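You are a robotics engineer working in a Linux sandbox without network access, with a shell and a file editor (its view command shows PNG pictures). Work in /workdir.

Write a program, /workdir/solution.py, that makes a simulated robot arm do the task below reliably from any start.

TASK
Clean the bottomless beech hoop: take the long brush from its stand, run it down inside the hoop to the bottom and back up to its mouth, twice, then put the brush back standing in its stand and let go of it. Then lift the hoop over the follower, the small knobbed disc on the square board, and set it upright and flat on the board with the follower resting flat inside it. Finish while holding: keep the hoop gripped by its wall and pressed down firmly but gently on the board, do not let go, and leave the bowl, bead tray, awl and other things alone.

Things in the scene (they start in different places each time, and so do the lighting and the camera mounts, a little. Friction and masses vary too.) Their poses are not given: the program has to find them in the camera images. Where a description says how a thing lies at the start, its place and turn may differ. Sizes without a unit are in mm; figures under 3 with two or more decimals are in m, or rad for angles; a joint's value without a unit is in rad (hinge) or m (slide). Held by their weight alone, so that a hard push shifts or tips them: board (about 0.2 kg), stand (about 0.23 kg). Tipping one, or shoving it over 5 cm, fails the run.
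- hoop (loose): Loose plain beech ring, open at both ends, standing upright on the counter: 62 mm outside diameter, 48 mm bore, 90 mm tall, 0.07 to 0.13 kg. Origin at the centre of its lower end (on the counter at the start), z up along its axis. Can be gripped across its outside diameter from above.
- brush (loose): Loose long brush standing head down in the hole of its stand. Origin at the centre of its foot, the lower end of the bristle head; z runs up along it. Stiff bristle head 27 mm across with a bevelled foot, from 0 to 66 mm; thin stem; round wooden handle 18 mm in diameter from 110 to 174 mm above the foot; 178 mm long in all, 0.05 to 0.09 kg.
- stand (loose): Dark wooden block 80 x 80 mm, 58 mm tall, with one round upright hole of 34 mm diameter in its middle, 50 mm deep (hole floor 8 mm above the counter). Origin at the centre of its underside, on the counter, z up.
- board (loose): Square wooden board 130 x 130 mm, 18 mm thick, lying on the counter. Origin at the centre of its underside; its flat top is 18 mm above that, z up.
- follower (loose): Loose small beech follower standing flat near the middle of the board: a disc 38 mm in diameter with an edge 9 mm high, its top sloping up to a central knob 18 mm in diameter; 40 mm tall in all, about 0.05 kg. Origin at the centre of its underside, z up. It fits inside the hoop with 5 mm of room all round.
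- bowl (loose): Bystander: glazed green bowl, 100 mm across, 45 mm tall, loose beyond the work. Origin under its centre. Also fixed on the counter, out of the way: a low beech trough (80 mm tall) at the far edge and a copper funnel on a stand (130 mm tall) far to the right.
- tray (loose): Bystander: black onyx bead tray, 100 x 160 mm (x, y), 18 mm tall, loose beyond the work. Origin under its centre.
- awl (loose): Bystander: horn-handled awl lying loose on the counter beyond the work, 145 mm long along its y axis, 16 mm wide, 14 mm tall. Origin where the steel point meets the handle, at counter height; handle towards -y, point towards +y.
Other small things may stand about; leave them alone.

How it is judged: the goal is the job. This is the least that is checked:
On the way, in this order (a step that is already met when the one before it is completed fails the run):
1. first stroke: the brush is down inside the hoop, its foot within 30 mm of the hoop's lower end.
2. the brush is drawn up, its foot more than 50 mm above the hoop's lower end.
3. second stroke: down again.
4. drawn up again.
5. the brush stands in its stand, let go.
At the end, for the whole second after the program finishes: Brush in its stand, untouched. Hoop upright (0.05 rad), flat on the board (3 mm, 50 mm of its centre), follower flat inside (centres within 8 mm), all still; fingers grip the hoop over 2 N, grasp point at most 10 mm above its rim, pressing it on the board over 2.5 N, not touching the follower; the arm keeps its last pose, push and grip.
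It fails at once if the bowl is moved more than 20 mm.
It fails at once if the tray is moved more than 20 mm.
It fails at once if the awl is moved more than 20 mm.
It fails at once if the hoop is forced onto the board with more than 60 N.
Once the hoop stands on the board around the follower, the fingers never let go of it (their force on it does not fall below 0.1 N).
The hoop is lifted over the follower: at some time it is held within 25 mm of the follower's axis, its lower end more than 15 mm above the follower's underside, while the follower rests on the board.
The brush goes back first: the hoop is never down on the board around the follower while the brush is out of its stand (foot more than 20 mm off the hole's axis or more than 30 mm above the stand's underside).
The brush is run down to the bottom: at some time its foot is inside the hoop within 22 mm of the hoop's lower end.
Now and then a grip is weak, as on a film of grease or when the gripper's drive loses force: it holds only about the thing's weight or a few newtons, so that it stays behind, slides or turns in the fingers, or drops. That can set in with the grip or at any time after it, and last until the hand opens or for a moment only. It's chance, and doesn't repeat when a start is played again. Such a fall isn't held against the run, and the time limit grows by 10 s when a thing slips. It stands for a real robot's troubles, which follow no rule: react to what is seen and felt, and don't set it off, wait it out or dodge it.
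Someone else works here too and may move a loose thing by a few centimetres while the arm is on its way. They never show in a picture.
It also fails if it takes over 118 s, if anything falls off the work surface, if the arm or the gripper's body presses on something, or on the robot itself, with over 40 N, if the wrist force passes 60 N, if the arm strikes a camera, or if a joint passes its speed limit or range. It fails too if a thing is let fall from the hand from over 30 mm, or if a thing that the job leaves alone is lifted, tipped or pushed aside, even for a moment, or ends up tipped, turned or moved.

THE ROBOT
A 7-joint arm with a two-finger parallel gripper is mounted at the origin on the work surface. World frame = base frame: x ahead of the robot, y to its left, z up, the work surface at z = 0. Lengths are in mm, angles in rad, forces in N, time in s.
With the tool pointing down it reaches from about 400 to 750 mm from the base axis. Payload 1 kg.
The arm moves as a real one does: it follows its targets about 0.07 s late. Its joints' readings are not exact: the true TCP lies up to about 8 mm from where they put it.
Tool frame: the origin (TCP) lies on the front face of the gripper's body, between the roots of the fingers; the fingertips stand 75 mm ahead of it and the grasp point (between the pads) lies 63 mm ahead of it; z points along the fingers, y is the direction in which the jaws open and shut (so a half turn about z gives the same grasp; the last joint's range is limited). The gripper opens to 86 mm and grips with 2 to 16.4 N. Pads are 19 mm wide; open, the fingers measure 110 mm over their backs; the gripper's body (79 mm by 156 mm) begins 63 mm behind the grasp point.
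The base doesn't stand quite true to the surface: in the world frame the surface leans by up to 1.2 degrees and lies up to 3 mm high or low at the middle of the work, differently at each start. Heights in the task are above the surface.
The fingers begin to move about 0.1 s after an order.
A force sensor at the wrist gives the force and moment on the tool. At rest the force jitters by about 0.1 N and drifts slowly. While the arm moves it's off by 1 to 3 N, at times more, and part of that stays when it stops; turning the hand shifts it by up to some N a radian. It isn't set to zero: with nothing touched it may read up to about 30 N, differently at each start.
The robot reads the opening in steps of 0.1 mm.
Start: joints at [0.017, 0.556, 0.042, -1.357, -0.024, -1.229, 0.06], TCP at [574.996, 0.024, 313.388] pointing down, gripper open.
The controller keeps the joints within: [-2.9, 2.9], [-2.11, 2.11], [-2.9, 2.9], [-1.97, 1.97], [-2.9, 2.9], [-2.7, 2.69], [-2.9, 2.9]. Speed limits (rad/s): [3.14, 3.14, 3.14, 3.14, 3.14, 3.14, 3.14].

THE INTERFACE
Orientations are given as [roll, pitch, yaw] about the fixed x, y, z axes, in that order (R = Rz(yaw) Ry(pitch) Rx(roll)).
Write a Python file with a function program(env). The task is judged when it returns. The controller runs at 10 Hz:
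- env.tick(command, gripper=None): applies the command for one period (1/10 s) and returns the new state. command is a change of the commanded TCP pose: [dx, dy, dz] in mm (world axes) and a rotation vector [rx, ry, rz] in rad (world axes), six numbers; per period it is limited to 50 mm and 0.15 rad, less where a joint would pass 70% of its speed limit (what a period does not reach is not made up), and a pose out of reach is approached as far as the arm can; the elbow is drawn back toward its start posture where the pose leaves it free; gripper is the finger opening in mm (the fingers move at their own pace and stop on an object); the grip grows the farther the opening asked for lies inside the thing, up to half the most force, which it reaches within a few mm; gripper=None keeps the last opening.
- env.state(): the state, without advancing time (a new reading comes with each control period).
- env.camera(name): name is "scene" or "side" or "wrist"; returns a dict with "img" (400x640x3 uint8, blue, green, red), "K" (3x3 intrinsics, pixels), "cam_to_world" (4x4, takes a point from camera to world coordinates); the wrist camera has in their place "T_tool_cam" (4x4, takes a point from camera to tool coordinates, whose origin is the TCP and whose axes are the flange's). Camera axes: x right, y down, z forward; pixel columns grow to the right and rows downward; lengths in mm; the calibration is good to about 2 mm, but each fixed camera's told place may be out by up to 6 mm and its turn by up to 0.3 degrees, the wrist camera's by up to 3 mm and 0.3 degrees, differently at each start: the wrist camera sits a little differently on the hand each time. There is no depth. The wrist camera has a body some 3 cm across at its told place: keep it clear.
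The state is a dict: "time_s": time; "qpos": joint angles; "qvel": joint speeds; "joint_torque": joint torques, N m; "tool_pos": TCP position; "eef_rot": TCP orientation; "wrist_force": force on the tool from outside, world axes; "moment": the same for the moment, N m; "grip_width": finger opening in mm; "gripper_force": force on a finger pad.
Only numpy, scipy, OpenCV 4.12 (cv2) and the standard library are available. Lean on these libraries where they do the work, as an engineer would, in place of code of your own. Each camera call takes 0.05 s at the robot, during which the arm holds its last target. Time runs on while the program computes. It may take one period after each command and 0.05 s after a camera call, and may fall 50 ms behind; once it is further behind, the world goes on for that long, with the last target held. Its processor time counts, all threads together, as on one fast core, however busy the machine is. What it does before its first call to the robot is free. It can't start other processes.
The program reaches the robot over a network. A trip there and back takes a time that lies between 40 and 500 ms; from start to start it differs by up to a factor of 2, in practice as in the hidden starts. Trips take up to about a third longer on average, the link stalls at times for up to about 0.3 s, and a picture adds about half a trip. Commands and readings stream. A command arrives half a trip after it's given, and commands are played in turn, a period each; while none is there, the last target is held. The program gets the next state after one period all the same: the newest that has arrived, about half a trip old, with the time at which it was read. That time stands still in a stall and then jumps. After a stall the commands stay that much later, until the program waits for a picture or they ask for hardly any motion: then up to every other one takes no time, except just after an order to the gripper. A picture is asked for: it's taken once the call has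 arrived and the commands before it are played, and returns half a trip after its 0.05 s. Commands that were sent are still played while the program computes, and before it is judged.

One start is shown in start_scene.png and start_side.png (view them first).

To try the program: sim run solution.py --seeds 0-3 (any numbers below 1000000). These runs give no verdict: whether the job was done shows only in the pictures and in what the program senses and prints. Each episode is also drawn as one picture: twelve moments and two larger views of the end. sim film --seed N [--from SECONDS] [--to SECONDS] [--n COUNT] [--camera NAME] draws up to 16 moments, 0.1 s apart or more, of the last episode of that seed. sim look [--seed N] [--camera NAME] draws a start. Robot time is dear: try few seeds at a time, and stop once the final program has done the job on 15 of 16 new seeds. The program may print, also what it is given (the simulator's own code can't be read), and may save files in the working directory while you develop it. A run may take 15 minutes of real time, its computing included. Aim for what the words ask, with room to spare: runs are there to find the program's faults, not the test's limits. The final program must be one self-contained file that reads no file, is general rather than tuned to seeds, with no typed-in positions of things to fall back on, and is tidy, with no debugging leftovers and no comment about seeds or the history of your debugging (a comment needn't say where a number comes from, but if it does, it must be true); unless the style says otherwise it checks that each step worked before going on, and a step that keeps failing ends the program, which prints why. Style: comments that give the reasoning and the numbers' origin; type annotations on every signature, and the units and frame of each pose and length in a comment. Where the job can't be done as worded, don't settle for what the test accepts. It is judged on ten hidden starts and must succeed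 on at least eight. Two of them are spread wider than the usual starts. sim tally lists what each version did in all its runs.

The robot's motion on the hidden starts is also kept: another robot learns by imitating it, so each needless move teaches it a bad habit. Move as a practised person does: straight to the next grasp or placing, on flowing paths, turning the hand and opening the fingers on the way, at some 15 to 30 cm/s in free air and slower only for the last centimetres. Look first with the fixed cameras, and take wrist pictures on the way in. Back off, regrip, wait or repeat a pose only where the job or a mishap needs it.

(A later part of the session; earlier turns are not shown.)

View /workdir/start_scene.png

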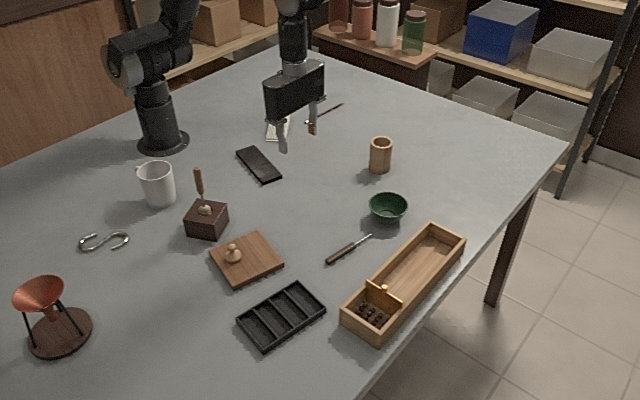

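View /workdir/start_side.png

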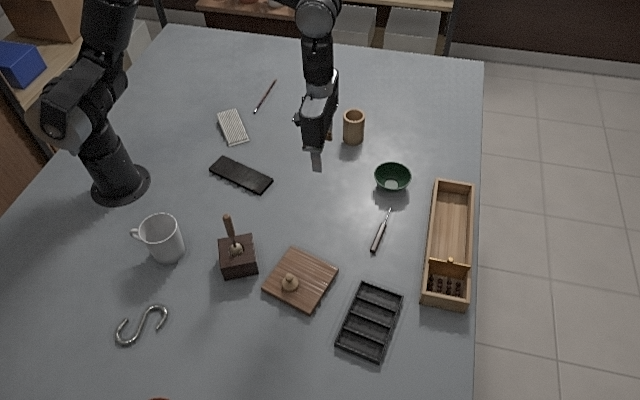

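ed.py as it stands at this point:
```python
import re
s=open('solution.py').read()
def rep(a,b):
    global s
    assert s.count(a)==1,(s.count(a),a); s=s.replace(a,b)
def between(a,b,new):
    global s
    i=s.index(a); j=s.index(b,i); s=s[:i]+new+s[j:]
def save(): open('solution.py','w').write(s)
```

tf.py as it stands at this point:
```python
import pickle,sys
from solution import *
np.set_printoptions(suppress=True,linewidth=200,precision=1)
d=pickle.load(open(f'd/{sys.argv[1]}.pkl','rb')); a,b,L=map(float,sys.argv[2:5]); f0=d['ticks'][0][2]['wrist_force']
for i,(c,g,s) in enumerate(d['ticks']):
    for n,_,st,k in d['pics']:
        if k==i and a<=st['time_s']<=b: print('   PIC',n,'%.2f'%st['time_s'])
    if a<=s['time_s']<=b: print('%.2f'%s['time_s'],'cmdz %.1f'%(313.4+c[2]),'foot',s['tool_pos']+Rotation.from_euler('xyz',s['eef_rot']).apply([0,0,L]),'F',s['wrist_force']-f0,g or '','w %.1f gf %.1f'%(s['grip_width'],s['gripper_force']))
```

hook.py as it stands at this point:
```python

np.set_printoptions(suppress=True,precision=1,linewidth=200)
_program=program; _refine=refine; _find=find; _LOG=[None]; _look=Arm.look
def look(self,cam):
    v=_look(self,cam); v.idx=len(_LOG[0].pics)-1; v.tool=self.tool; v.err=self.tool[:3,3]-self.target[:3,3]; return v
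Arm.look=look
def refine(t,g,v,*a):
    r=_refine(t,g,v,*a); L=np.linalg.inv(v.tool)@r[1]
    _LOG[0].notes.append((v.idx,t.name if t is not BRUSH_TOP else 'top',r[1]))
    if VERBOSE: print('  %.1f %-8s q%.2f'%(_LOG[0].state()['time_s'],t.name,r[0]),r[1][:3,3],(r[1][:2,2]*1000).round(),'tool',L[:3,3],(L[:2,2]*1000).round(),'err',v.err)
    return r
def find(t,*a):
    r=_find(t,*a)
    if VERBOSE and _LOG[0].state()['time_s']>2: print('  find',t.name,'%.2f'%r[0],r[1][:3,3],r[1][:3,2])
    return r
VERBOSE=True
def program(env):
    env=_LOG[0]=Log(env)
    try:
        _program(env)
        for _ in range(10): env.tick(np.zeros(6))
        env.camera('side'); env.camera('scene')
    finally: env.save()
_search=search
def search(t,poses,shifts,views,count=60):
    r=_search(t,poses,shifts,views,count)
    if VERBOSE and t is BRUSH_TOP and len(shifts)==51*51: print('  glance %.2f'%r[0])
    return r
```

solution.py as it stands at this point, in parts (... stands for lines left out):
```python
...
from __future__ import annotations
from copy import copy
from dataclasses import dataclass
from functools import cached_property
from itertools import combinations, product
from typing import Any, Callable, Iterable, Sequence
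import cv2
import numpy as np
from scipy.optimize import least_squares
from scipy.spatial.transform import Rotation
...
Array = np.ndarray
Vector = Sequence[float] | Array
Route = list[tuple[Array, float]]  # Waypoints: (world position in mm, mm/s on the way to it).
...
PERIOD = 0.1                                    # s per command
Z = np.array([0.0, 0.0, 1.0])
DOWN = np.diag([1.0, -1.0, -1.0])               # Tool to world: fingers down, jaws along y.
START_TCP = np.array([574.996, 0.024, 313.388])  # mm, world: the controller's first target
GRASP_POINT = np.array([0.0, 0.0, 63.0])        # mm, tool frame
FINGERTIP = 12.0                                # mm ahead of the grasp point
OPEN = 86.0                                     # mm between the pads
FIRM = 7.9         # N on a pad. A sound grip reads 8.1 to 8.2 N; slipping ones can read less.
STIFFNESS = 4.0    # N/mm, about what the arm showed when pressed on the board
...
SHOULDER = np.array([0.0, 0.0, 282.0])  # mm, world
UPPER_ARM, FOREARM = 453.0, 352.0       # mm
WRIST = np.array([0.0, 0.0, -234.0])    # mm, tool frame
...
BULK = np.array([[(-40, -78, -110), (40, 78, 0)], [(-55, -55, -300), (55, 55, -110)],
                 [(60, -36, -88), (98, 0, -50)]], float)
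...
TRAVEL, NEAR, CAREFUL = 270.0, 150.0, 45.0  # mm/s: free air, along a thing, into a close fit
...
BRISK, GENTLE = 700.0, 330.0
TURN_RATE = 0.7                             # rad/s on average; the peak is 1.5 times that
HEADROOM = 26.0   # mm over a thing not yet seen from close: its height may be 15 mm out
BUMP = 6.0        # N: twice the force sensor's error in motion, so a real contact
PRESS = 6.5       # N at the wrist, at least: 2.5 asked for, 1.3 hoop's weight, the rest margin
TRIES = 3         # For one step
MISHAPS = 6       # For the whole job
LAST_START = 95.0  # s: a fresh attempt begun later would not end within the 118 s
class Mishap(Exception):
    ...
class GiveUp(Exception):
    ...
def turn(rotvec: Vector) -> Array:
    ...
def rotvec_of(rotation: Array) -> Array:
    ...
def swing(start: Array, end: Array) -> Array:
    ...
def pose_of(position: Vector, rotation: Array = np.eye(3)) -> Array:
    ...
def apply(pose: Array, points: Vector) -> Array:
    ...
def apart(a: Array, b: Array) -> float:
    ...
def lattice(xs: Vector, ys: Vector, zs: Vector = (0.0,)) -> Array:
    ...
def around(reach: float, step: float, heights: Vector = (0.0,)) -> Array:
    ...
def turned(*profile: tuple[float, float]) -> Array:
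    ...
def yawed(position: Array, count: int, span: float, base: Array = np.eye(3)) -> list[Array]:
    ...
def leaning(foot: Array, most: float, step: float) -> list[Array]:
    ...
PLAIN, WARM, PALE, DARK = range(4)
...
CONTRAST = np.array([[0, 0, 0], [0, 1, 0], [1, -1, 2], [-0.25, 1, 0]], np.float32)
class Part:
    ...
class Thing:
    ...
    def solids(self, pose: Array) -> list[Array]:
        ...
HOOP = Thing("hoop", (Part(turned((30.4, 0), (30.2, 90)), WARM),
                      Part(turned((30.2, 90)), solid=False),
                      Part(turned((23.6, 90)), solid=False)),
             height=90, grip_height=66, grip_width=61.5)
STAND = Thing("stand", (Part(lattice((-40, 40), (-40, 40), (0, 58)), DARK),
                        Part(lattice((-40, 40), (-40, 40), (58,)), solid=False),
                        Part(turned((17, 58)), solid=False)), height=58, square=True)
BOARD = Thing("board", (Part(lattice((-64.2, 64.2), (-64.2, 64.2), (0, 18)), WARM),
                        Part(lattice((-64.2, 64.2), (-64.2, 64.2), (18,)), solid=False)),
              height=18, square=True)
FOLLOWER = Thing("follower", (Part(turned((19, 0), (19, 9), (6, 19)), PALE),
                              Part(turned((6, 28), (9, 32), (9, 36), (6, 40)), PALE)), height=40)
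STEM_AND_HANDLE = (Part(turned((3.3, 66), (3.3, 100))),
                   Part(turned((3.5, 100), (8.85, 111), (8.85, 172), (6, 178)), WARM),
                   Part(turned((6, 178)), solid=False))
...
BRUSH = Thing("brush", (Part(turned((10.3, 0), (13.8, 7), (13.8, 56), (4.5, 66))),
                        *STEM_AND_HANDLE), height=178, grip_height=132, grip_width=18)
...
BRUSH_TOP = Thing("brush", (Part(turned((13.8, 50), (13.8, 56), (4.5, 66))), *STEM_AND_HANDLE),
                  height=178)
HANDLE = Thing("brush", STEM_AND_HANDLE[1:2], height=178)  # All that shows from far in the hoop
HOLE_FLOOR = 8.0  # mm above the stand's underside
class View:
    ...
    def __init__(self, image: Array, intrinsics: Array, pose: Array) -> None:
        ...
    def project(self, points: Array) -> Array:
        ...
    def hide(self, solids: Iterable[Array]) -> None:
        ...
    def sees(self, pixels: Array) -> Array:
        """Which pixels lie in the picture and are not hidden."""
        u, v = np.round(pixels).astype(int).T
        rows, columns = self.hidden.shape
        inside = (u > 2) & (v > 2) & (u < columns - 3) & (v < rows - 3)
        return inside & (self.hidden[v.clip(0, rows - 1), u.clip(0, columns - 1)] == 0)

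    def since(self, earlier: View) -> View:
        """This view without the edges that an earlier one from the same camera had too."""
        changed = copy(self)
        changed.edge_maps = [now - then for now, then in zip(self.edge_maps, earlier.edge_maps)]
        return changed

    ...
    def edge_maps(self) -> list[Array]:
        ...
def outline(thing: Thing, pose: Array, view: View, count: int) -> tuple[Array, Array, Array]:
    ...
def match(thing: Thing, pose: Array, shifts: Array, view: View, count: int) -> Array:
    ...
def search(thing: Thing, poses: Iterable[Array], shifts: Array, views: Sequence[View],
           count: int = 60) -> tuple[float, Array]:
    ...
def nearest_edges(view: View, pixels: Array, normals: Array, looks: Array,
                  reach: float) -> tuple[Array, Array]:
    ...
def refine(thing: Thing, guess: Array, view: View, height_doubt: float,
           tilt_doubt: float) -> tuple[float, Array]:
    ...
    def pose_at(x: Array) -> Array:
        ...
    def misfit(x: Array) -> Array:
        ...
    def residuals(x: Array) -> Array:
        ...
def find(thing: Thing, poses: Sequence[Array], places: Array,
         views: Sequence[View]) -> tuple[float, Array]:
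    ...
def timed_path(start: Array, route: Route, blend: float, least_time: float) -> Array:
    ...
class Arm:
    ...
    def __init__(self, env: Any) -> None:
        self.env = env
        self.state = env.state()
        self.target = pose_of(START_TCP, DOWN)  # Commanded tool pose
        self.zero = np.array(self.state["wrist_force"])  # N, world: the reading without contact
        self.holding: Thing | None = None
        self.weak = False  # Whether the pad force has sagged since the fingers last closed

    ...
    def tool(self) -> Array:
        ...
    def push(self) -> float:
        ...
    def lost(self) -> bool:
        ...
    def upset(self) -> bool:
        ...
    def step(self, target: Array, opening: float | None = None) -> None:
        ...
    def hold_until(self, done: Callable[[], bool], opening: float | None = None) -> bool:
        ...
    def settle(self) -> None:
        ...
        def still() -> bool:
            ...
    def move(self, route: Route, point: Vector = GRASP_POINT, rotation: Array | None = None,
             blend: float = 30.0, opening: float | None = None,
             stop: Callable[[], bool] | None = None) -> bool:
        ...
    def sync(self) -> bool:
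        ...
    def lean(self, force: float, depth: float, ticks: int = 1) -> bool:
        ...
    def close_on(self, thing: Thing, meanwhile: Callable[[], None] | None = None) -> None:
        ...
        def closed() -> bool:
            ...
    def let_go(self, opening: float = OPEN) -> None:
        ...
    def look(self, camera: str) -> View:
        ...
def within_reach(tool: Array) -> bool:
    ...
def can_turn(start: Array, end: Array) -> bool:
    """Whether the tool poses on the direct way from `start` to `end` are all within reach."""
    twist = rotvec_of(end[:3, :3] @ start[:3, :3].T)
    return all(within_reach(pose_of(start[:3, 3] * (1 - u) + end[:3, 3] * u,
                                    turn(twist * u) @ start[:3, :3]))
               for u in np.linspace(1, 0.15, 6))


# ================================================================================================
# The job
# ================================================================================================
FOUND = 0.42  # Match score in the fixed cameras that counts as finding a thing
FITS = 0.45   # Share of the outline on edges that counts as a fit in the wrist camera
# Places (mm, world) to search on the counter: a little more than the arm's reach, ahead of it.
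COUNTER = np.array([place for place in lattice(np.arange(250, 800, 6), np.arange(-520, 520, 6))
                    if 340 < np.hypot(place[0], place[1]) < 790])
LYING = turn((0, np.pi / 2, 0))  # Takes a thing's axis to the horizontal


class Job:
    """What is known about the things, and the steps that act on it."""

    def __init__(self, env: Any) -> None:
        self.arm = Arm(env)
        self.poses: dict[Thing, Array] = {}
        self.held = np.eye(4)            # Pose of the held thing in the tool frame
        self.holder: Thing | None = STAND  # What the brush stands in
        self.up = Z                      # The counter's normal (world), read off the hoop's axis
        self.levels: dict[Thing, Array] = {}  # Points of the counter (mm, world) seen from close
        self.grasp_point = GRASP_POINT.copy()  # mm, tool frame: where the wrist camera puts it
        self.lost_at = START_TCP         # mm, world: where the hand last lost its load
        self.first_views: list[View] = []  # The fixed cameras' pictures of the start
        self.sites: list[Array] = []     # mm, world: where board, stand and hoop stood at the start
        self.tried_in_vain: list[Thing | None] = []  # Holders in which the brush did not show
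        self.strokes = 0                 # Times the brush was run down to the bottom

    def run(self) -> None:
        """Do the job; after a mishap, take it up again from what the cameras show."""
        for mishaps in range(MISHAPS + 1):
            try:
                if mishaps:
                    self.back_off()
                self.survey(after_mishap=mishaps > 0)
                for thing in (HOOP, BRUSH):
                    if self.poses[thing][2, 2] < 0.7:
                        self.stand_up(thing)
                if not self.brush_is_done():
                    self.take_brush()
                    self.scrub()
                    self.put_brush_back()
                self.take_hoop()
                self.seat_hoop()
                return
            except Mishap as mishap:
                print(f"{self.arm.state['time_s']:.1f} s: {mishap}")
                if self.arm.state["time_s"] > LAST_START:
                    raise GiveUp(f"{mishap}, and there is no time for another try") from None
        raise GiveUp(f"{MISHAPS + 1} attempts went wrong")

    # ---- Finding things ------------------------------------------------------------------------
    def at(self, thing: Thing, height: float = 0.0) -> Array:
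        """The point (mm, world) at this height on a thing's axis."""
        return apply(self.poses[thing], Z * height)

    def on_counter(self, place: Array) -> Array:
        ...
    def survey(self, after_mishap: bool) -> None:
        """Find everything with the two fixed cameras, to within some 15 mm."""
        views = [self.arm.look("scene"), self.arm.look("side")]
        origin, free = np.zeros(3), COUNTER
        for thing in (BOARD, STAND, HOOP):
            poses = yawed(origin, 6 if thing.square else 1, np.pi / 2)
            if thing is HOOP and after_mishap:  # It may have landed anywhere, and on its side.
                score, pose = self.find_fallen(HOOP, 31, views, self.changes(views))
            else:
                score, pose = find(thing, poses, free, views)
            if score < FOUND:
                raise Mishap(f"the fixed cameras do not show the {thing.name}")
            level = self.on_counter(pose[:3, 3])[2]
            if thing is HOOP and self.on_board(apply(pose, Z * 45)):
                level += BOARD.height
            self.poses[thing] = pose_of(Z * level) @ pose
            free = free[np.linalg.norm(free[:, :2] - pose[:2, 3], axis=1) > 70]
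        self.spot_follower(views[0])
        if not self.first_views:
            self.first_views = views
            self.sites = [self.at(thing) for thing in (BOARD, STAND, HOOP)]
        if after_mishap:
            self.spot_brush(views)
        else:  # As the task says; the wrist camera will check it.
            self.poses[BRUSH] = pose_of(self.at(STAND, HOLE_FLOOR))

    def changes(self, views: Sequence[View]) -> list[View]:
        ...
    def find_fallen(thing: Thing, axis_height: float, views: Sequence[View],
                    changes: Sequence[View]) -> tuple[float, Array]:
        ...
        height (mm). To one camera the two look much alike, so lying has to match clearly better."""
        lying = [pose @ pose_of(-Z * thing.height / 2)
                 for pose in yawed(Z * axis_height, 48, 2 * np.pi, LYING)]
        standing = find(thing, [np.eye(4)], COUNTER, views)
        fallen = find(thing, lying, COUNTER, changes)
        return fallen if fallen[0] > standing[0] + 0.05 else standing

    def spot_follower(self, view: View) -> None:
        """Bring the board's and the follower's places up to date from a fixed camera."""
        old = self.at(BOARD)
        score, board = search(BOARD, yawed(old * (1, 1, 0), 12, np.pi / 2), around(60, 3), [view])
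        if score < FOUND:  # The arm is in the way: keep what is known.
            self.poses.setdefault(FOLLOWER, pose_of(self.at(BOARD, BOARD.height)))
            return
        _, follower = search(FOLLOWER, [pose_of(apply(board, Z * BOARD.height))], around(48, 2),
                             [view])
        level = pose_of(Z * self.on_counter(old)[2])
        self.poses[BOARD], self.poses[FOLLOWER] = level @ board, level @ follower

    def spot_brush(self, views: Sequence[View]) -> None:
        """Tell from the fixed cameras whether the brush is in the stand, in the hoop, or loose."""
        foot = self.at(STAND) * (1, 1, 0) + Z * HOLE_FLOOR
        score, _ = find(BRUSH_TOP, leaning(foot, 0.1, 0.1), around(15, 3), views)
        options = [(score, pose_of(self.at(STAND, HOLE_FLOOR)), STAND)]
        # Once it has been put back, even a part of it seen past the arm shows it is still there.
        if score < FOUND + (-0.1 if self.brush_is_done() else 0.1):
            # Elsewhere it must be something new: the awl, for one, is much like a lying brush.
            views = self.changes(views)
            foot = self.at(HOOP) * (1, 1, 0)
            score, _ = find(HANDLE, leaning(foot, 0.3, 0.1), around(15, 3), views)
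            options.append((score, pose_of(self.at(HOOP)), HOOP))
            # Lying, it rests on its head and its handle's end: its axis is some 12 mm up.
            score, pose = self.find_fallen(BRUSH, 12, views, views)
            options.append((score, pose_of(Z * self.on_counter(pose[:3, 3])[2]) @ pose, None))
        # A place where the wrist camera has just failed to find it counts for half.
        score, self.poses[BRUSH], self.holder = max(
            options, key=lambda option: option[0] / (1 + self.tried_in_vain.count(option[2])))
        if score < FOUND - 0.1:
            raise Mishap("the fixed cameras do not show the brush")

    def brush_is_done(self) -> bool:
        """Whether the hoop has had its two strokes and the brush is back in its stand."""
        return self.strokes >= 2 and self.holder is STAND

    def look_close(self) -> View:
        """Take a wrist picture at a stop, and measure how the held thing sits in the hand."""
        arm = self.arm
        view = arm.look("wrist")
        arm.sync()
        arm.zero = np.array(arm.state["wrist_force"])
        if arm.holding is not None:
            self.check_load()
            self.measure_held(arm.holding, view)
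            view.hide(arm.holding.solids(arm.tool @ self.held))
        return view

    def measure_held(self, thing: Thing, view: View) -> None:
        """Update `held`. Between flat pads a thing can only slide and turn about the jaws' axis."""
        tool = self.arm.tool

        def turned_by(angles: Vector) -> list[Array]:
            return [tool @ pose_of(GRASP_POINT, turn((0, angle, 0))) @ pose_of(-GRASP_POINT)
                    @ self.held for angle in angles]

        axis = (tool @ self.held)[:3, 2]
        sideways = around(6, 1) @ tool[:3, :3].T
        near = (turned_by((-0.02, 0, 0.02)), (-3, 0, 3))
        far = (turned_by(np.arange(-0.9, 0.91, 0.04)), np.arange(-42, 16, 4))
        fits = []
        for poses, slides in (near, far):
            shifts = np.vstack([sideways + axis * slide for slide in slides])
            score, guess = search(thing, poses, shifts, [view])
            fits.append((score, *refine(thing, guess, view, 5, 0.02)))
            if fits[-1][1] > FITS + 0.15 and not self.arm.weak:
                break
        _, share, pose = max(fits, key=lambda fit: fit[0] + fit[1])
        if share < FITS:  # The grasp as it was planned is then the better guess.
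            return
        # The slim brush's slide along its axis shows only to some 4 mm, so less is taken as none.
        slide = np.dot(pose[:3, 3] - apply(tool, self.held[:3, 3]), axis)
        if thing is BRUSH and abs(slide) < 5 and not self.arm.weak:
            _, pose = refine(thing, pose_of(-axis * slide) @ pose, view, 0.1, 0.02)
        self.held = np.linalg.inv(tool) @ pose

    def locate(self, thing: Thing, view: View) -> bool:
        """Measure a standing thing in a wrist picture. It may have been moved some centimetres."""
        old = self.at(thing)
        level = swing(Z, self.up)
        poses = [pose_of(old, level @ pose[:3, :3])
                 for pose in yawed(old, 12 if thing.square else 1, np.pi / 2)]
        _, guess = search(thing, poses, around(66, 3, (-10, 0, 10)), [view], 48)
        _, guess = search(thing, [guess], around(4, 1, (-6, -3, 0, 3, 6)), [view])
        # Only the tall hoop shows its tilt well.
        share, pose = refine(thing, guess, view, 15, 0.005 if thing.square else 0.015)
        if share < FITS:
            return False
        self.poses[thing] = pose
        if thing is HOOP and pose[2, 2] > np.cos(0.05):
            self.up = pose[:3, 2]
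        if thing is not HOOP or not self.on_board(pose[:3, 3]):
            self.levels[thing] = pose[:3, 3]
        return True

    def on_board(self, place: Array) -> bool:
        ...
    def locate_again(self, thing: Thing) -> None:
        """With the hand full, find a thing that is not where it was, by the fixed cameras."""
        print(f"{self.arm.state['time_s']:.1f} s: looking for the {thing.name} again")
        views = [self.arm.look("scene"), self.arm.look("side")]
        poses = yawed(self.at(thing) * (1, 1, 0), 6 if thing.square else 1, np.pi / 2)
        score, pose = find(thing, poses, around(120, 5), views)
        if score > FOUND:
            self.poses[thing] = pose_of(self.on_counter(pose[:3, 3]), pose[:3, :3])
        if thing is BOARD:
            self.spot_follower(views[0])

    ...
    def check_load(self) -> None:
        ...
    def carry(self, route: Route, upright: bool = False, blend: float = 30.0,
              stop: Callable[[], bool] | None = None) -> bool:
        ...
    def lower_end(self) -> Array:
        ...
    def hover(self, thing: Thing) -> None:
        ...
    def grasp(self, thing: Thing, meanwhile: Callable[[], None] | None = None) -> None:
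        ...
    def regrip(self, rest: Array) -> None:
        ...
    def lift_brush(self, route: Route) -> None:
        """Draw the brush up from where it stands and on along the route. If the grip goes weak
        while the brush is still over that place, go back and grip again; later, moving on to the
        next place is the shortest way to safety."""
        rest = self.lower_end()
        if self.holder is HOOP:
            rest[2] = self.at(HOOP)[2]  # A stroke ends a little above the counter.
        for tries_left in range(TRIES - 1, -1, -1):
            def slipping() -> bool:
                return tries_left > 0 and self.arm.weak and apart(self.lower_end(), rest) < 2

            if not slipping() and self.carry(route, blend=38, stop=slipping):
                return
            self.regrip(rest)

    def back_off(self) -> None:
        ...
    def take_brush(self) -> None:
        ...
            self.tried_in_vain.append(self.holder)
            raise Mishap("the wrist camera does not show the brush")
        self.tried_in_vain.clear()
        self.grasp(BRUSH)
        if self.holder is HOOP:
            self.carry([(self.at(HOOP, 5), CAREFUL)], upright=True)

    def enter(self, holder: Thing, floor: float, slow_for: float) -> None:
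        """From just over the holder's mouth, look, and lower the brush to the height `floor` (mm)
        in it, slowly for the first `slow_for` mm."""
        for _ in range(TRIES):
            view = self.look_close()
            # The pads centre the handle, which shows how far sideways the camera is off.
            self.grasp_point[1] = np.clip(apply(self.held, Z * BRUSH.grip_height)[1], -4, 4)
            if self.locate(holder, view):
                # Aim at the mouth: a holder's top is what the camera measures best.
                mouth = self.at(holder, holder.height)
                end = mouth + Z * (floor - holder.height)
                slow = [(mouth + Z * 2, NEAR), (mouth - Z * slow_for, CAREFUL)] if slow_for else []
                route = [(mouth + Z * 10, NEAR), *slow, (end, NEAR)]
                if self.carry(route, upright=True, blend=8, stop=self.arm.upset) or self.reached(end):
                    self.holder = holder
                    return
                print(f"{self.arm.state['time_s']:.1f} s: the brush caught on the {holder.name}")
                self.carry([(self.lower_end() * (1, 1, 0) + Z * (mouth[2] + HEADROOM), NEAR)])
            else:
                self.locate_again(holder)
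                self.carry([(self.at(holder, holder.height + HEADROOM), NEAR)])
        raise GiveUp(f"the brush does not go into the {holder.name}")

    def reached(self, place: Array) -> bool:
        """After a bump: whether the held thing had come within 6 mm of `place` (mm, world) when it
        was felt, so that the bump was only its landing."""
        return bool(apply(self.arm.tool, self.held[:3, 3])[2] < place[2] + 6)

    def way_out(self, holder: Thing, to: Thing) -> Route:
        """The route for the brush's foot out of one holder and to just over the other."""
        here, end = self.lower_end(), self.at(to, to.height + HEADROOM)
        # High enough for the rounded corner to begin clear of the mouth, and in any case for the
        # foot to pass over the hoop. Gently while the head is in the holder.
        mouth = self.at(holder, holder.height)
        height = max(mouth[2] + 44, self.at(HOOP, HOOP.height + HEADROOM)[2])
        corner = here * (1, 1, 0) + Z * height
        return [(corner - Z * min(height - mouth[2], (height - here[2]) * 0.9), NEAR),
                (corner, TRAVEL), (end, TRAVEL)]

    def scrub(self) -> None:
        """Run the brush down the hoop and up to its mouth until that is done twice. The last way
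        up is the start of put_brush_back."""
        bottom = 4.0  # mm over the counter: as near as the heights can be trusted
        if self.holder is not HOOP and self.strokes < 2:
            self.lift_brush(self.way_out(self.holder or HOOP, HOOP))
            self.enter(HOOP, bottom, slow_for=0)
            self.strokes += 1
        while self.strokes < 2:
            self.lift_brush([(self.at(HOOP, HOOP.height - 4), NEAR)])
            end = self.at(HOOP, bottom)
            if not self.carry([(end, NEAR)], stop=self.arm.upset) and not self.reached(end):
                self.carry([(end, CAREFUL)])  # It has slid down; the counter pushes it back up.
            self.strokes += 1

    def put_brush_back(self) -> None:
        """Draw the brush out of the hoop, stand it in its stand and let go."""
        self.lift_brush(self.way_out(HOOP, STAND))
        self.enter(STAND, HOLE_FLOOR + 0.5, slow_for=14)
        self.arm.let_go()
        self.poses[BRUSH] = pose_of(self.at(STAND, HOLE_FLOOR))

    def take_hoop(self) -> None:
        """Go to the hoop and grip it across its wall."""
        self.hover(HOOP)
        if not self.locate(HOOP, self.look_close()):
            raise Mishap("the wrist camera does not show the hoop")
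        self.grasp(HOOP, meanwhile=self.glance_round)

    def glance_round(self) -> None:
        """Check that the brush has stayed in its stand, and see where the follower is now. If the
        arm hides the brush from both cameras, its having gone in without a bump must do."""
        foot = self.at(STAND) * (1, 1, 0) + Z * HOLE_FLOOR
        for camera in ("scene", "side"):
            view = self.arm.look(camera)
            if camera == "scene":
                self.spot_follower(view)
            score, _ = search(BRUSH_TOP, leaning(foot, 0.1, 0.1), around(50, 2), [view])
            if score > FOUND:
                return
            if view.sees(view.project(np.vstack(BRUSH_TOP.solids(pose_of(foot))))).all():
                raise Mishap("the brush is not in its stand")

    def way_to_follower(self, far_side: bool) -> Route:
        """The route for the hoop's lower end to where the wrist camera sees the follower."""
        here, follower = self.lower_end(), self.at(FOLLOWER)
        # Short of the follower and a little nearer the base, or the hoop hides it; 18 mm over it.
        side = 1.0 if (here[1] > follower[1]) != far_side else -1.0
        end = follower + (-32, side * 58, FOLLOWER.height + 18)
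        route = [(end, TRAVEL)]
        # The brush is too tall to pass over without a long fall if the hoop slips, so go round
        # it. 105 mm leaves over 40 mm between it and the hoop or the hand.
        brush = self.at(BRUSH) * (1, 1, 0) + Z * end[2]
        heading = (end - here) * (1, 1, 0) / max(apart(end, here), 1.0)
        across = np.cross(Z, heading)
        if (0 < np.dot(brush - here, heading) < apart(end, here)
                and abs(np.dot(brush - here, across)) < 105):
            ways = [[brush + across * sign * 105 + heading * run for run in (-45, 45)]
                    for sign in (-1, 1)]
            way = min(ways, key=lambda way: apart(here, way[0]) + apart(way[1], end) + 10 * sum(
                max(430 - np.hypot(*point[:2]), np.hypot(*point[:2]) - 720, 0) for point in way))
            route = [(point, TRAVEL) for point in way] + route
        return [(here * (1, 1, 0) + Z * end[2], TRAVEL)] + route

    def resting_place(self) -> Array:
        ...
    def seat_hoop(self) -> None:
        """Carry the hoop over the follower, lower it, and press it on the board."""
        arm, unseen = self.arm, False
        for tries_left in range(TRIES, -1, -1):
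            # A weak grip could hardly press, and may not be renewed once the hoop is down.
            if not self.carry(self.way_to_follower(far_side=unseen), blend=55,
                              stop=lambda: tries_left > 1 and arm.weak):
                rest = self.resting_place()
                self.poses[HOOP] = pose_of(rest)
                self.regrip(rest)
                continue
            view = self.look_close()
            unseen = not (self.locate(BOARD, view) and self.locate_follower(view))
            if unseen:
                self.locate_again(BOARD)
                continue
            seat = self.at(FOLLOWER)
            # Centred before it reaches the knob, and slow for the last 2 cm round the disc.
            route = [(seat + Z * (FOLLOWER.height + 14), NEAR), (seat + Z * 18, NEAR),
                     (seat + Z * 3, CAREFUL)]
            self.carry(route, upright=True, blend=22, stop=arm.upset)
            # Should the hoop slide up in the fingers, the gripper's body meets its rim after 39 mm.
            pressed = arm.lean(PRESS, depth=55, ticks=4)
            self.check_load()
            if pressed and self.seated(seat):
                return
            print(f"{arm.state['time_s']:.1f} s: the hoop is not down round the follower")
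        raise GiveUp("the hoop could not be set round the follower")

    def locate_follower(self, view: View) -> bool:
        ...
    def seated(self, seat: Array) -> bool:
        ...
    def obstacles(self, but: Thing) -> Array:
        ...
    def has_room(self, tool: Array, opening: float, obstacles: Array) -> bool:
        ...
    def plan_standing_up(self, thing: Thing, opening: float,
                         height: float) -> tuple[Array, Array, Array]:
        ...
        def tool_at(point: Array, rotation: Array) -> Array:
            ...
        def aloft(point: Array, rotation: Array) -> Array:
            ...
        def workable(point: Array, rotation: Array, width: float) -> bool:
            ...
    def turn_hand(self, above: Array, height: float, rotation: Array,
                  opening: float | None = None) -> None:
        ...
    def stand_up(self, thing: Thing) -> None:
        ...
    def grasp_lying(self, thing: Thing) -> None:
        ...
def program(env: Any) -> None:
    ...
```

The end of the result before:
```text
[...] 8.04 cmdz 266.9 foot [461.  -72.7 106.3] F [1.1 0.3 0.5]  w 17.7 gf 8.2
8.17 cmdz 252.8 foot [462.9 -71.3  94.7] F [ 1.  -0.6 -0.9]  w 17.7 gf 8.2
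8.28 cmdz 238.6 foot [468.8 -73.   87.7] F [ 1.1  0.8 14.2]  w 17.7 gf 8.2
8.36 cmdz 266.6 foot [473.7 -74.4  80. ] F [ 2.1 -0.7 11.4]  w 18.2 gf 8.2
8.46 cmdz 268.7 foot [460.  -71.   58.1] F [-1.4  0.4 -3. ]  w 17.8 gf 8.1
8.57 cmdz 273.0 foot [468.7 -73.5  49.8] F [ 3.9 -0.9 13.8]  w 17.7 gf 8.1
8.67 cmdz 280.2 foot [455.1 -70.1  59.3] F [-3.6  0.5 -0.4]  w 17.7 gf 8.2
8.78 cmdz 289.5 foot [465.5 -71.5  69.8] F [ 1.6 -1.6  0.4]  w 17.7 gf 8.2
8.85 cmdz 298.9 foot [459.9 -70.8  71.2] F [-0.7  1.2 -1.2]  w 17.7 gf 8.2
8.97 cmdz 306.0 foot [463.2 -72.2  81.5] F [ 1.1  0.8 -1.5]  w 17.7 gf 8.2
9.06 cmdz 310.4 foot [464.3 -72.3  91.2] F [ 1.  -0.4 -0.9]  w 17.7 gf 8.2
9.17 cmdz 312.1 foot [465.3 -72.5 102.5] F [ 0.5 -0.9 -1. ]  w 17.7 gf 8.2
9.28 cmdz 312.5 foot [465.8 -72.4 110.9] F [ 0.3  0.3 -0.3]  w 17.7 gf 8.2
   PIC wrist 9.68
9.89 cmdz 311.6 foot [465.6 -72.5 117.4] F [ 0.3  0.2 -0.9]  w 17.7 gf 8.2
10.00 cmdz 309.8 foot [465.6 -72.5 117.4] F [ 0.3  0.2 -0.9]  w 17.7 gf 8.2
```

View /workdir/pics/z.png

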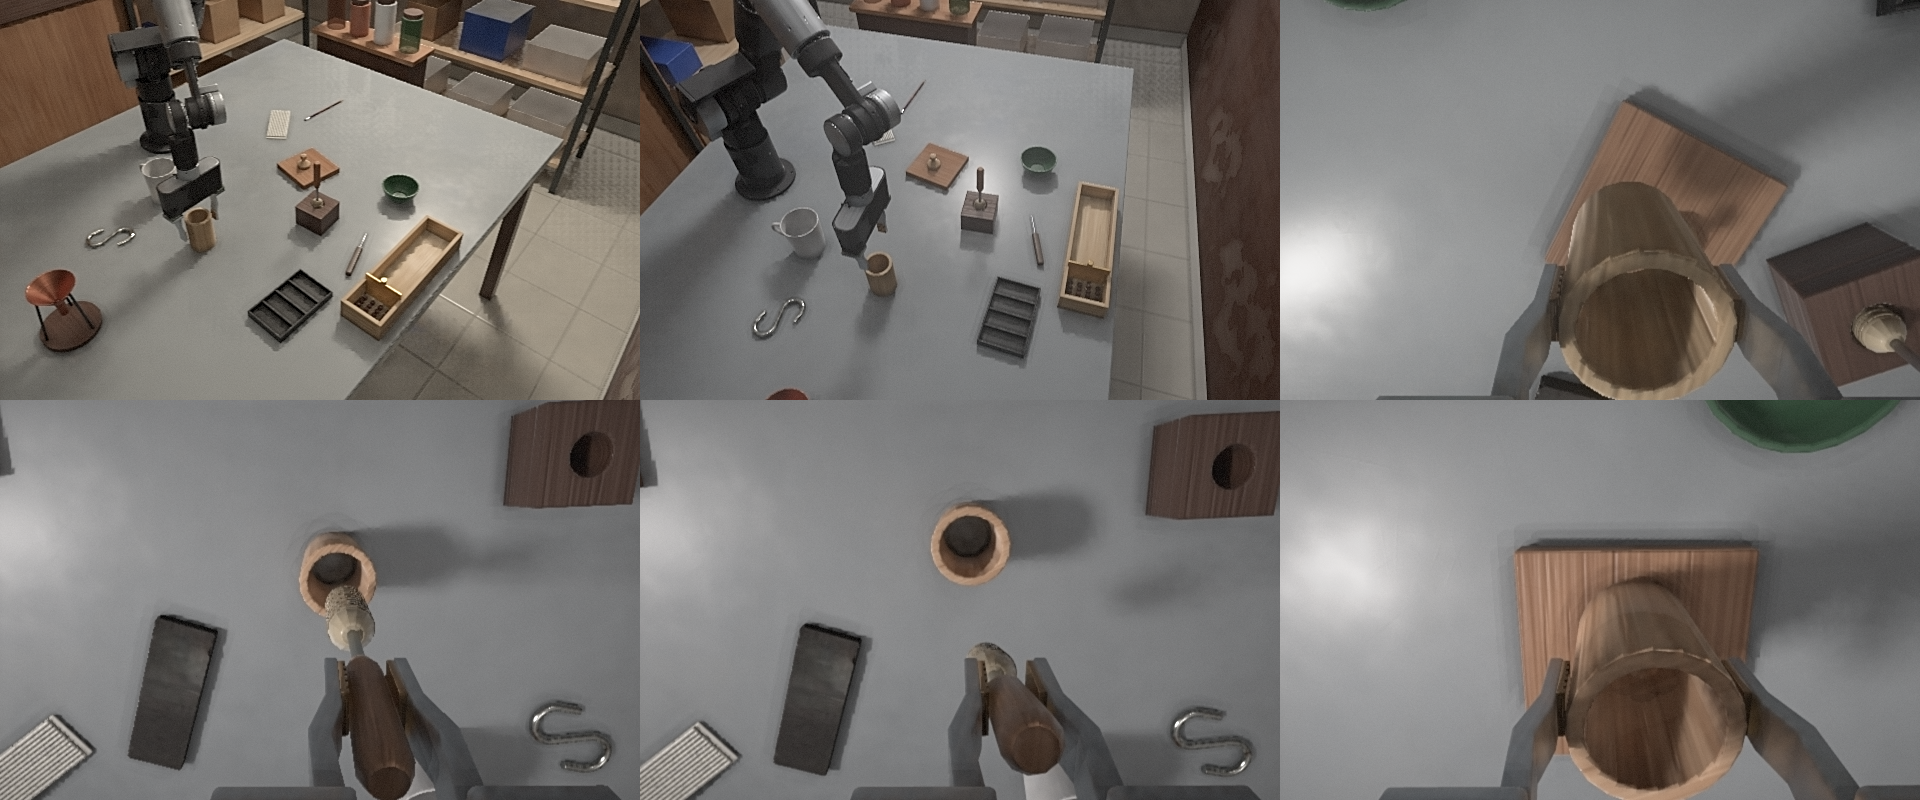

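```bash
cd /workdir; cat > p9.py <<'E'
from ed import *
rep('''    def since(self''','''    def forget_hidden(self) -> None:
        """Keep searches from matching the edges of whatever hides things."""
        for edge_map in self.edge_maps:
            edge_map[self.hidden > 0] = 0

    def since(self''')
between("    def spot_follower","    def spot_brush",'''    def spot_follower(self, views: Sequence[View]) -> None:
        """Find the follower with the fixed cameras. Each looks for it relative to where it sees
        the board, so that their scores add up in spite of their different errors."""
        board = pose_of(-Z * self.at(BOARD)[2]) @ self.poses[BOARD]
        offsets = around(48, 2) @ board[:3, :3].T
        scores = np.zeros(len(offsets))
        for view in views:
            clearness, seen = search(BOARD, [board], around(20, 1), [view])
            top = pose_of(apply(seen, Z * BOARD.height))
            scores += clearness * match(FOLLOWER, top, offsets, view, 60)
        self.poses[FOLLOWER] = pose_of(self.at(BOARD, BOARD.height) + offsets[scores.argmax()])

    def brush_in_stand(self, view: View, first: View) -> bool | None:
        """What one fixed camera says to that. None if it cannot tell: the arm is in the way, or the
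        brush did not show well against its background in that camera's `first` picture either."""
        foot = self.at(STAND) * (1, 1, 0) + Z * HOLE_FLOOR

        def score(picture: View) -> float:
            return search(BRUSH_TOP, leaning(foot, 0.1, 0.1), around(40, 2), [picture])[0]

        if score(view) > FOUND:
            return True
        in_sight = view.sees(view.project(np.vstack(BRUSH_TOP.solids(pose_of(foot))))).all()
        return False if in_sight and score(first) > FOUND + 0.2 else None

''')
rep("        self.spot_follower(views[0])\n        if not self.first","        self.spot_follower(views)\n        if not self.first")
rep("            self.spot_follower(views[0])","            self.spot_follower(views)")
between("        foot = self.at(STAND) * (1, 1, 0) + Z * HOLE_FLOOR\n        score, _ = find(BRUSH_TOP","        # A place where the wrist",'''        home = pose_of(self.at(STAND, HOLE_FLOOR))
        answers = [self.brush_in_stand(*pair) for pair in zip(views, self.first_views or views)]
        if self.brush_is_done() and (True in answers or False not in answers):
            self.poses[BRUSH] = home
            return
        foot = self.at(STAND) * (1, 1, 0) + Z * HOLE_FLOOR
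        score, _ = find(BRUSH_TOP, leaning(foot, 0.1, 0.1), around(15, 3), views)
        options = [(score, home, STAND)]
        if score < FOUND + 0.1 or STAND in self.tried_in_vain:
            # Elsewhere it must be something new: the awl, for one, is much like a lying brush.
            views = self.changes(views)
            foot = self.at(HOOP) * (1, 1, 0)
            score, _ = find(HANDLE, leaning(foot, 0.3, 0.1), around(15, 3), views)
            options.append((score, pose_of(self.at(HOOP)), HOOP))
            # Lying, it rests on its head and its handle's end: its axis is some 12 mm up.
            score, pose = self.find_fallen(BRUSH, 12, views, views)
            options.append((score, pose_of(Z * self.on_counter(pose[:3, 3])[2]) @ pose, None))
''')
rep("counts for half.","counts for less.")
rep('''        if score < FOUND - 0.1:
            raise Mishap("the fixed cameras do not show the brush")
''','')
rep("        score, self.poses[BRUSH], self.holder = max(","        _, self.poses[BRUSH], self.holder = max(")
between("    def glance_round","    def way_to_follower",'''    def check_brush(self) -> None:
        """Check that the brush has stayed in its stand. If neither fixed camera can tell, its
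        having gone in without a bump must do."""
        answers = []
        for camera, first in zip(FIXED_CAMERAS, self.first_views):
            answers.append(self.brush_in_stand(self.arm.look(camera), first))
            if answers[-1]:
                return
        if False in answers:
            raise Mishap("the brush is not in its stand")

''')
rep("self.glance_round","self.check_brush")
import ed
ed.s=ed.s.replace('[self.arm.look("scene"), self.arm.look("side")]','[self.arm.look(camera) for camera in FIXED_CAMERAS]')
rep("FOUND = 0.42",'FIXED_CAMERAS = ("scene", "side")\nFOUND = 0.42')
between("    def look_close","    def measure_held",'''    def look_close(self, measure_load: bool = True) -> View:
        """Take a wrist picture at a stop, and measure how the held thing sits in the hand."""
        arm = self.arm
        view = arm.look("wrist")
        arm.sync()
        arm.zero = np.array(arm.state["wrist_force"])
        if arm.holding is not None:
            self.check_load()
            if measure_load:
                self.measure_held(arm.holding, view)
            view.hide(arm.holding.solids(arm.tool @ self.held))
            view.forget_hidden()
        return view

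''')
rep('''        self.held = np.linalg.inv(tool) @ pose

''','''        self.held = np.linalg.inv(tool) @ pose
        # A slip that was not felt but shows calls for a fresh grip just the same.
        self.arm.weak |= bool(abs(slide) > 12 or np.dot(pose[:3, 2], axis) < np.cos(0.12))

''')
rep("Whether the pad force has sagged since the fingers last closed","Whether the grip has given way since the fingers last closed")
rep('''            self.up = pose[:3, 2]
''','''            self.axes += pose[:3, 2]
''')
rep('''        self.up = Z                      # The counter's normal (world), read off the hoop's axis
''','''        self.axes = Z * 1e-6             # Sum of the standing hoop's axes (world) as measured so far
''')
rep('''    def at(self, thing''','''    @property
    def up(self) -> Array:
        """The counter's normal (world): the mean of the hoop's measured axes, at first plain z."""
        return self.axes / np.linalg.norm(self.axes)

    def at(self, thing''')
between("    def enter(","    def reached",'''    def enter(self, holder: Thing, floor: float) -> None:
        """From just over the holder's mouth, look, and lower the brush to the height `floor` (mm)
        in it."""
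        for _ in range(TRIES + 1):
            view = self.look_close()
            # The pads centre the handle, which shows how far sideways the camera is off.
            self.grasp_point[1] = np.clip(apply(self.held, Z * BRUSH.grip_height)[1], -4, 4)
            if not self.locate(holder, view):
                self.locate_again(holder)
                self.carry([(self.at(holder, holder.height + HEADROOM), NEAR)])
                continue
            # Aim at the mouth, which the camera measures best. Pass it slowly: a bump there is
            # felt up to half a second late.
            mouth = self.at(holder, holder.height)
            end = mouth + Z * (floor - holder.height)
            route = [(mouth + Z * 10, NEAR), (mouth + Z * 2, NEAR), (mouth - Z * 12, CAREFUL),
                     (end, NEAR)]
            down = self.carry(route, upright=True, blend=8, stop=self.arm.upset) or self.reached(end)
            if down and (holder is STAND or self.brush_in_hoop()):
                self.holder = holder
                return
            print(f"{self.arm.state['time_s']:.1f} s: the brush missed the {holder.name}'s mouth")
            self.carry([(self.lower_end() * (1, 1, 0) + Z * (mouth[2] + HEADROOM), NEAR)])
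        raise GiveUp(f"the brush does not go into the {holder.name}")

    def brush_in_hoop(self) -> bool:
        """Whether the lowered brush is inside the hoop. Had the hoop been moved at the last moment,
        the brush could have gone down beside it without a bump."""
        return (self.locate(HOOP, self.look_close(measure_load=False))
                and apart(self.lower_end(), self.at(HOOP)) < 24)  # The bore's radius

''')
rep("self.enter(HOOP, bottom, slow_for=0)","self.enter(HOOP, bottom)")
rep("self.enter(STAND, HOLE_FLOOR + 0.5, slow_for=14)","self.enter(STAND, HOLE_FLOOR + 0.5)")
rep('''        return [(corner - Z * min(height - mouth[2], (height - here[2]) * 0.9), NEAR),
                (corner, TRAVEL), (end, TRAVEL)]''','''        route = [(corner - Z * min(height - mouth[2], (height - here[2]) * 0.9), NEAR),
                 (corner, TRAVEL), (end, TRAVEL)]
        # The joints break away one by one as the arm reverses, which would drag the stand along.
        return [(here + Z * 6, CAREFUL)] + route if holder is STAND else route''')
rep('''            unseen = not (self.locate(BOARD''','''            if tries_left > 1 and arm.weak:
                continue
            unseen = not (self.locate(BOARD''')
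rep("for tries_left in range(TRIES, -1, -1):\n            # A weak","for tries_left in range(TRIES + 1, -1, -1):\n            # A weak")
rep("apart(self.lower_end(), rest) < 2\n","apart(self.lower_end(), start) < 4\n")
rep('''        rest = self.lower_end()
        if self.holder is HOOP:
            rest[2] = self.at(HOOP)[2]  # A stroke ends a little above the counter.
''','''        rest = self.lower_end()
        if self.holder is HOOP:
            rest[2] = self.at(HOOP)[2]  # A stroke ends a little above the counter.
''')
rep("apart(self.lower_end(), start) < 4\n","apart(self.lower_end(), rest) < 4\n")
rep("self.lift_brush([(self.at(HOOP, HOOP.height - 4), NEAR)])","self.lift_brush([(self.at(HOOP, HOOP.height - 4), NEAR)])")
save()
E
python3 p9.py; sed -i 's/len(shifts)==51\*51/len(shifts)==41*41/' hook.py; cat > t11.py <<'E'
import pickle,glob
from solution import *
np.set_printoptions(suppress=True,precision=0)
class E:
    def __init__(s,p): s.p=p; s.st=p[0][2]
    def state(s): return s.st
    def camera(s,n): x=s.p.pop(0); s.st=x[2]; return x[1]
for f in sorted(glob.glob('d/[bn]*.pkl'))+['d/c10.pkl','d/c11.pkl','d/c13.pkl','d/c9.pkl']:
    d=pickle.load(open(f,'rb')); j=Job(E(d['pics'][:2])); j.survey(False)
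    F=[n[2] for n in d['notes'] if n[1]=='follower']; B=[n[2] for n in d['notes'] if n[1]=='board']
    if F: print(f,'rel err',(j.at(FOLLOWER)-j.at(BOARD)-(F[-1]-B[-1])[:3,3])[:2],'abs',(j.at(FOLLOWER)-F[-1][:3,3]))
E
python3 t11.py; sed -n '/seed 107/,$p' n1.txt | tail -12 | cut -c1-140; python3 tf.py n107 22 28 129 | cut -c1-110 | head -32
```

```text
d/b0.pkl rel err [-2.  6.] abs [-4.  4.  6.]
d/b1.pkl rel err [-2.  9.] abs [ 6. -7.  8.]
d/b2.pkl rel err [-3.  4.] abs [ 4.  1. 15.]
d/b3.pkl rel err [-6. 11.] abs [ 2. -1.  6.]
d/b4.pkl rel err [-6.  2.] abs [-17.  -1.   4.]
d/b5.pkl rel err [-3.  9.] abs [-2.  2. 10.]
d/b6.pkl rel err [-4.  9.] abs [-1.  9.  2.]
d/b7.pkl rel err [-5. 10.] abs [-7. 12.  2.]
d/b8.pkl rel err [-5.  5.] abs [-2. -7.  4.]
d/n100.pkl rel err [ 49. -22.] abs [ 54. -28.   6.]
d/n101.pkl rel err [-3.  4.] abs [ 0. -3.  7.]
d/n103.pkl rel err [-1.  6.] abs [-2. -5.  8.]
d/n104.pkl rel err [-3.  3.] abs [-1. -6.  8.]
d/n105.pkl rel err [-5. 11.] abs [-5. 10.  4.]
d/n106.pkl rel err [-2.  9.] abs [5. 0. 9.]
d/n107.pkl rel err [-4.  6.] abs [-1. -5.  7.]
d/c10.pkl rel err [-5.  9.] abs [ 2. 16.  5.]
d/c11.pkl rel err [-2.  3.] abs [-2. -4.  7.]
d/c13.pkl rel err [-3.  8.] abs [-2.  5.  5.]
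d/c9.pkl rel err [-3.  6.] abs [-6.  8.  2.]
      16.9 brush    q0.91 [439.  253.3  77.7] [ 1. -9.] tool [ -0.8   0.  195.5] [ 5. -3.] err [-0.5  1.1  0.5]
      16.9 brush    q0.90 [439.  253.4  78.1] [  3. -10.] tool [ -0.8  -0.1 195. ] [ 6. -2.] err [-0.5  1.1  0.5]
      16.9 stand    q0.90 [438.8 251.2  -7.1] [ 7. -0.] tool [ -1.2   3.1 280.2] [ 11. -12.] err [-0.5  1.1  0.5]
      22.4 hoop     q0.86 [ 510.8 -306.3   -3.5] [13. -2.] tool [ -1.1   2.2 190. ] [ 9. -2.] err [0.2 0.8 0.6]
      glance 0.77
    24.2 s: weak grip on the hoop, gripping again
      28.7 hoop     q0.71 [433.4 -39.7  69.3] [11.  8.] tool [  0.7   0.2 129.6] [  2. -10.] err [ 0.5 -0.2  1.6]
      28.8 board    q1.00 [444.6  27.7  -6.3] [20.  2.] tool [ 12.6 -67.1 205.3] [10. -4.] err [ 0.5 -0.2  1.6]
      28.8 follower q0.69 [463.2  21.4  10.9] [7. 7.] tool [ 30.9 -60.8 187.8] [-3. -9.] err [ 0.5 -0.2  1.6]
      31.9 hoop     q0.71 [463.1  21.4  13.1] [22.  9.] tool [ -0.4   1.2 129.8] [ 12. -23.] err [0.8 0.8 1.3]
    Done: the hoop stands round the follower, pressed with 9.5 N.
8 run
   PIC wrist 22.38
22.48 cmdz 183.7 foot [ 512.2 -304.4   57.3] F [-0.2  0.1  0.6]  w 85.5 gf 0.0
22.58 cmdz 179.2 foot [ 512.  -304.7   57.1] F [-0.2  0.6  0.5]  w 85.5 gf 0.0
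22.68 cmdz 171.8 foot [ 511.9 -304.8   57. ] F [0.  0.5 0.5]  w 85.5 gf 0.0
22.77 cmdz 161.5 foot [ 512.2 -305.3   55.2] F [ 0.3  0.2 -0. ]  w 85.5 gf 0.0
22.87 cmdz 149.9 foot [ 513.9 -306.6   51.8] F [0.2 0.5 0.3]  w 85.5 gf 0.0
22.98 cmdz 139.7 foot [ 514.5 -307.6   43.9] F [-0.6  1.2  1. ]  w 85.5 gf 0.0
23.08 cmdz 132.2 foot [ 512.8 -307.    32.2] F [-0.6 -0.1  0.8]  w 85.5 gf 0.0
23.18 cmdz 127.7 foot [ 511.8 -306.8   20. ] F [ 1.2 -0.2  0. ]  w 85.5 gf 0.0
23.28 cmdz 125.9 foot [ 511.  -306.4    9.5] F [0.9 0.8 0.8]  w 85.5 gf 0.0
23.38 cmdz 125.5 foot [ 510.8 -306.4    2.3] F [ 0.6 -0.6  0.1]  w 85.5 gf 0.0
23.48 cmdz 125.5 foot [ 510.8 -306.5   -1.5] F [ 0.6  0.4 -0.2] 51.5 w 85.5 gf 0.0
   PIC scene 23.89
24.00 cmdz 125.5 foot [ 510.9 -306.7   -3.5] F [-0.   0.1  0.5]  w 62.6 gf 8.2
24.09 cmdz 130.2 foot [ 510.9 -306.7   -3.5] F [0.3 0.1 0.6]  w 62.2 gf 5.9
24.21 cmdz 132.1 foot [ 510.9 -306.6   -3.6] F [-0.1  0.3  0. ]  w 60.4 gf 2.2
24.29 cmdz 132.1 foot [ 510.9 -306.6   -3.6] F [-0.3  0.4  0.5]  w 60.4 gf 2.2
24.38 cmdz 132.1 foot [ 510.1 -306.1   -3.5] F [ 1.2  0.3 -0.2]  w 60.4 gf 2.2
24.50 cmdz 132.1 foot [ 508.9 -305.4   -1.1] F [ 0.1  0.2 -0.2]  w 60.4 gf 2.2
24.61 cmdz 132.1 foot [ 509.1 -305.6    0.4] F [ 0.1  0.  -0.8]  w 60.4 gf 8.2
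24.69 cmdz 132.1 foot [ 509.4 -305.7    1. ] F [-0.5  0.3 -0.2]  w 60.4 gf 8.2
24.81 cmdz 132.1 foot [ 509.8 -306.     1.9] F [-0.2  0.4 -0.8]  w 60.4 gf 8.2
24.91 cmdz 132.1 foot [ 510.  -306.2    2.3] F [-0.1  0.2 -0.5]  w 60.4 gf 8.2
25.01 cmdz 132.1 foot [ 510.1 -306.2    2.6] F [-0.3  0.3 -0.4]  w 60.4 gf 8.2
25.07 cmdz 130.1 foot [ 510.2 -306.2    2.7] F [-0.2  0.6 -0.8]  w 60.4 gf 8.2
25.21 cmdz 127.5 foot [ 510.3 -306.3    2.8] F [-0.3  0.4 -0.5]  w 60.4 gf 8.2
25.30 cmdz 125.9 foot [ 510.4 -306.4    2.9] F [-0.2  0.2 -0.7]  w 60.4 gf 8.2
25.39 cmdz 125.5 foot [ 510.5 -306.5    2.8] F [-0.4  0.4 -0.7]  w 60.4 gf 8.2
25.47 cmdz 125.5 foot [ 512.2 -307.4    2.8] F [-0.1  0.6 -0.5] 68.5 w 60.4 gf 8.2
25.59 cmdz 125.5 foot [ 513.8 -308.3    2. ] F [0.7 0.1 0.1]  w 60.4 gf 8.2
25.71 cmdz 125.5 foot [ 513.  -307.7   -0.4] F [0.  0.2 1.3]  w 60.4 gf 8.2
25.80 cmdz 125.5 foot [ 513.  -307.9   -1. ] F [0.4 0.3 0.8]  w 64.1 gf 0.0
```

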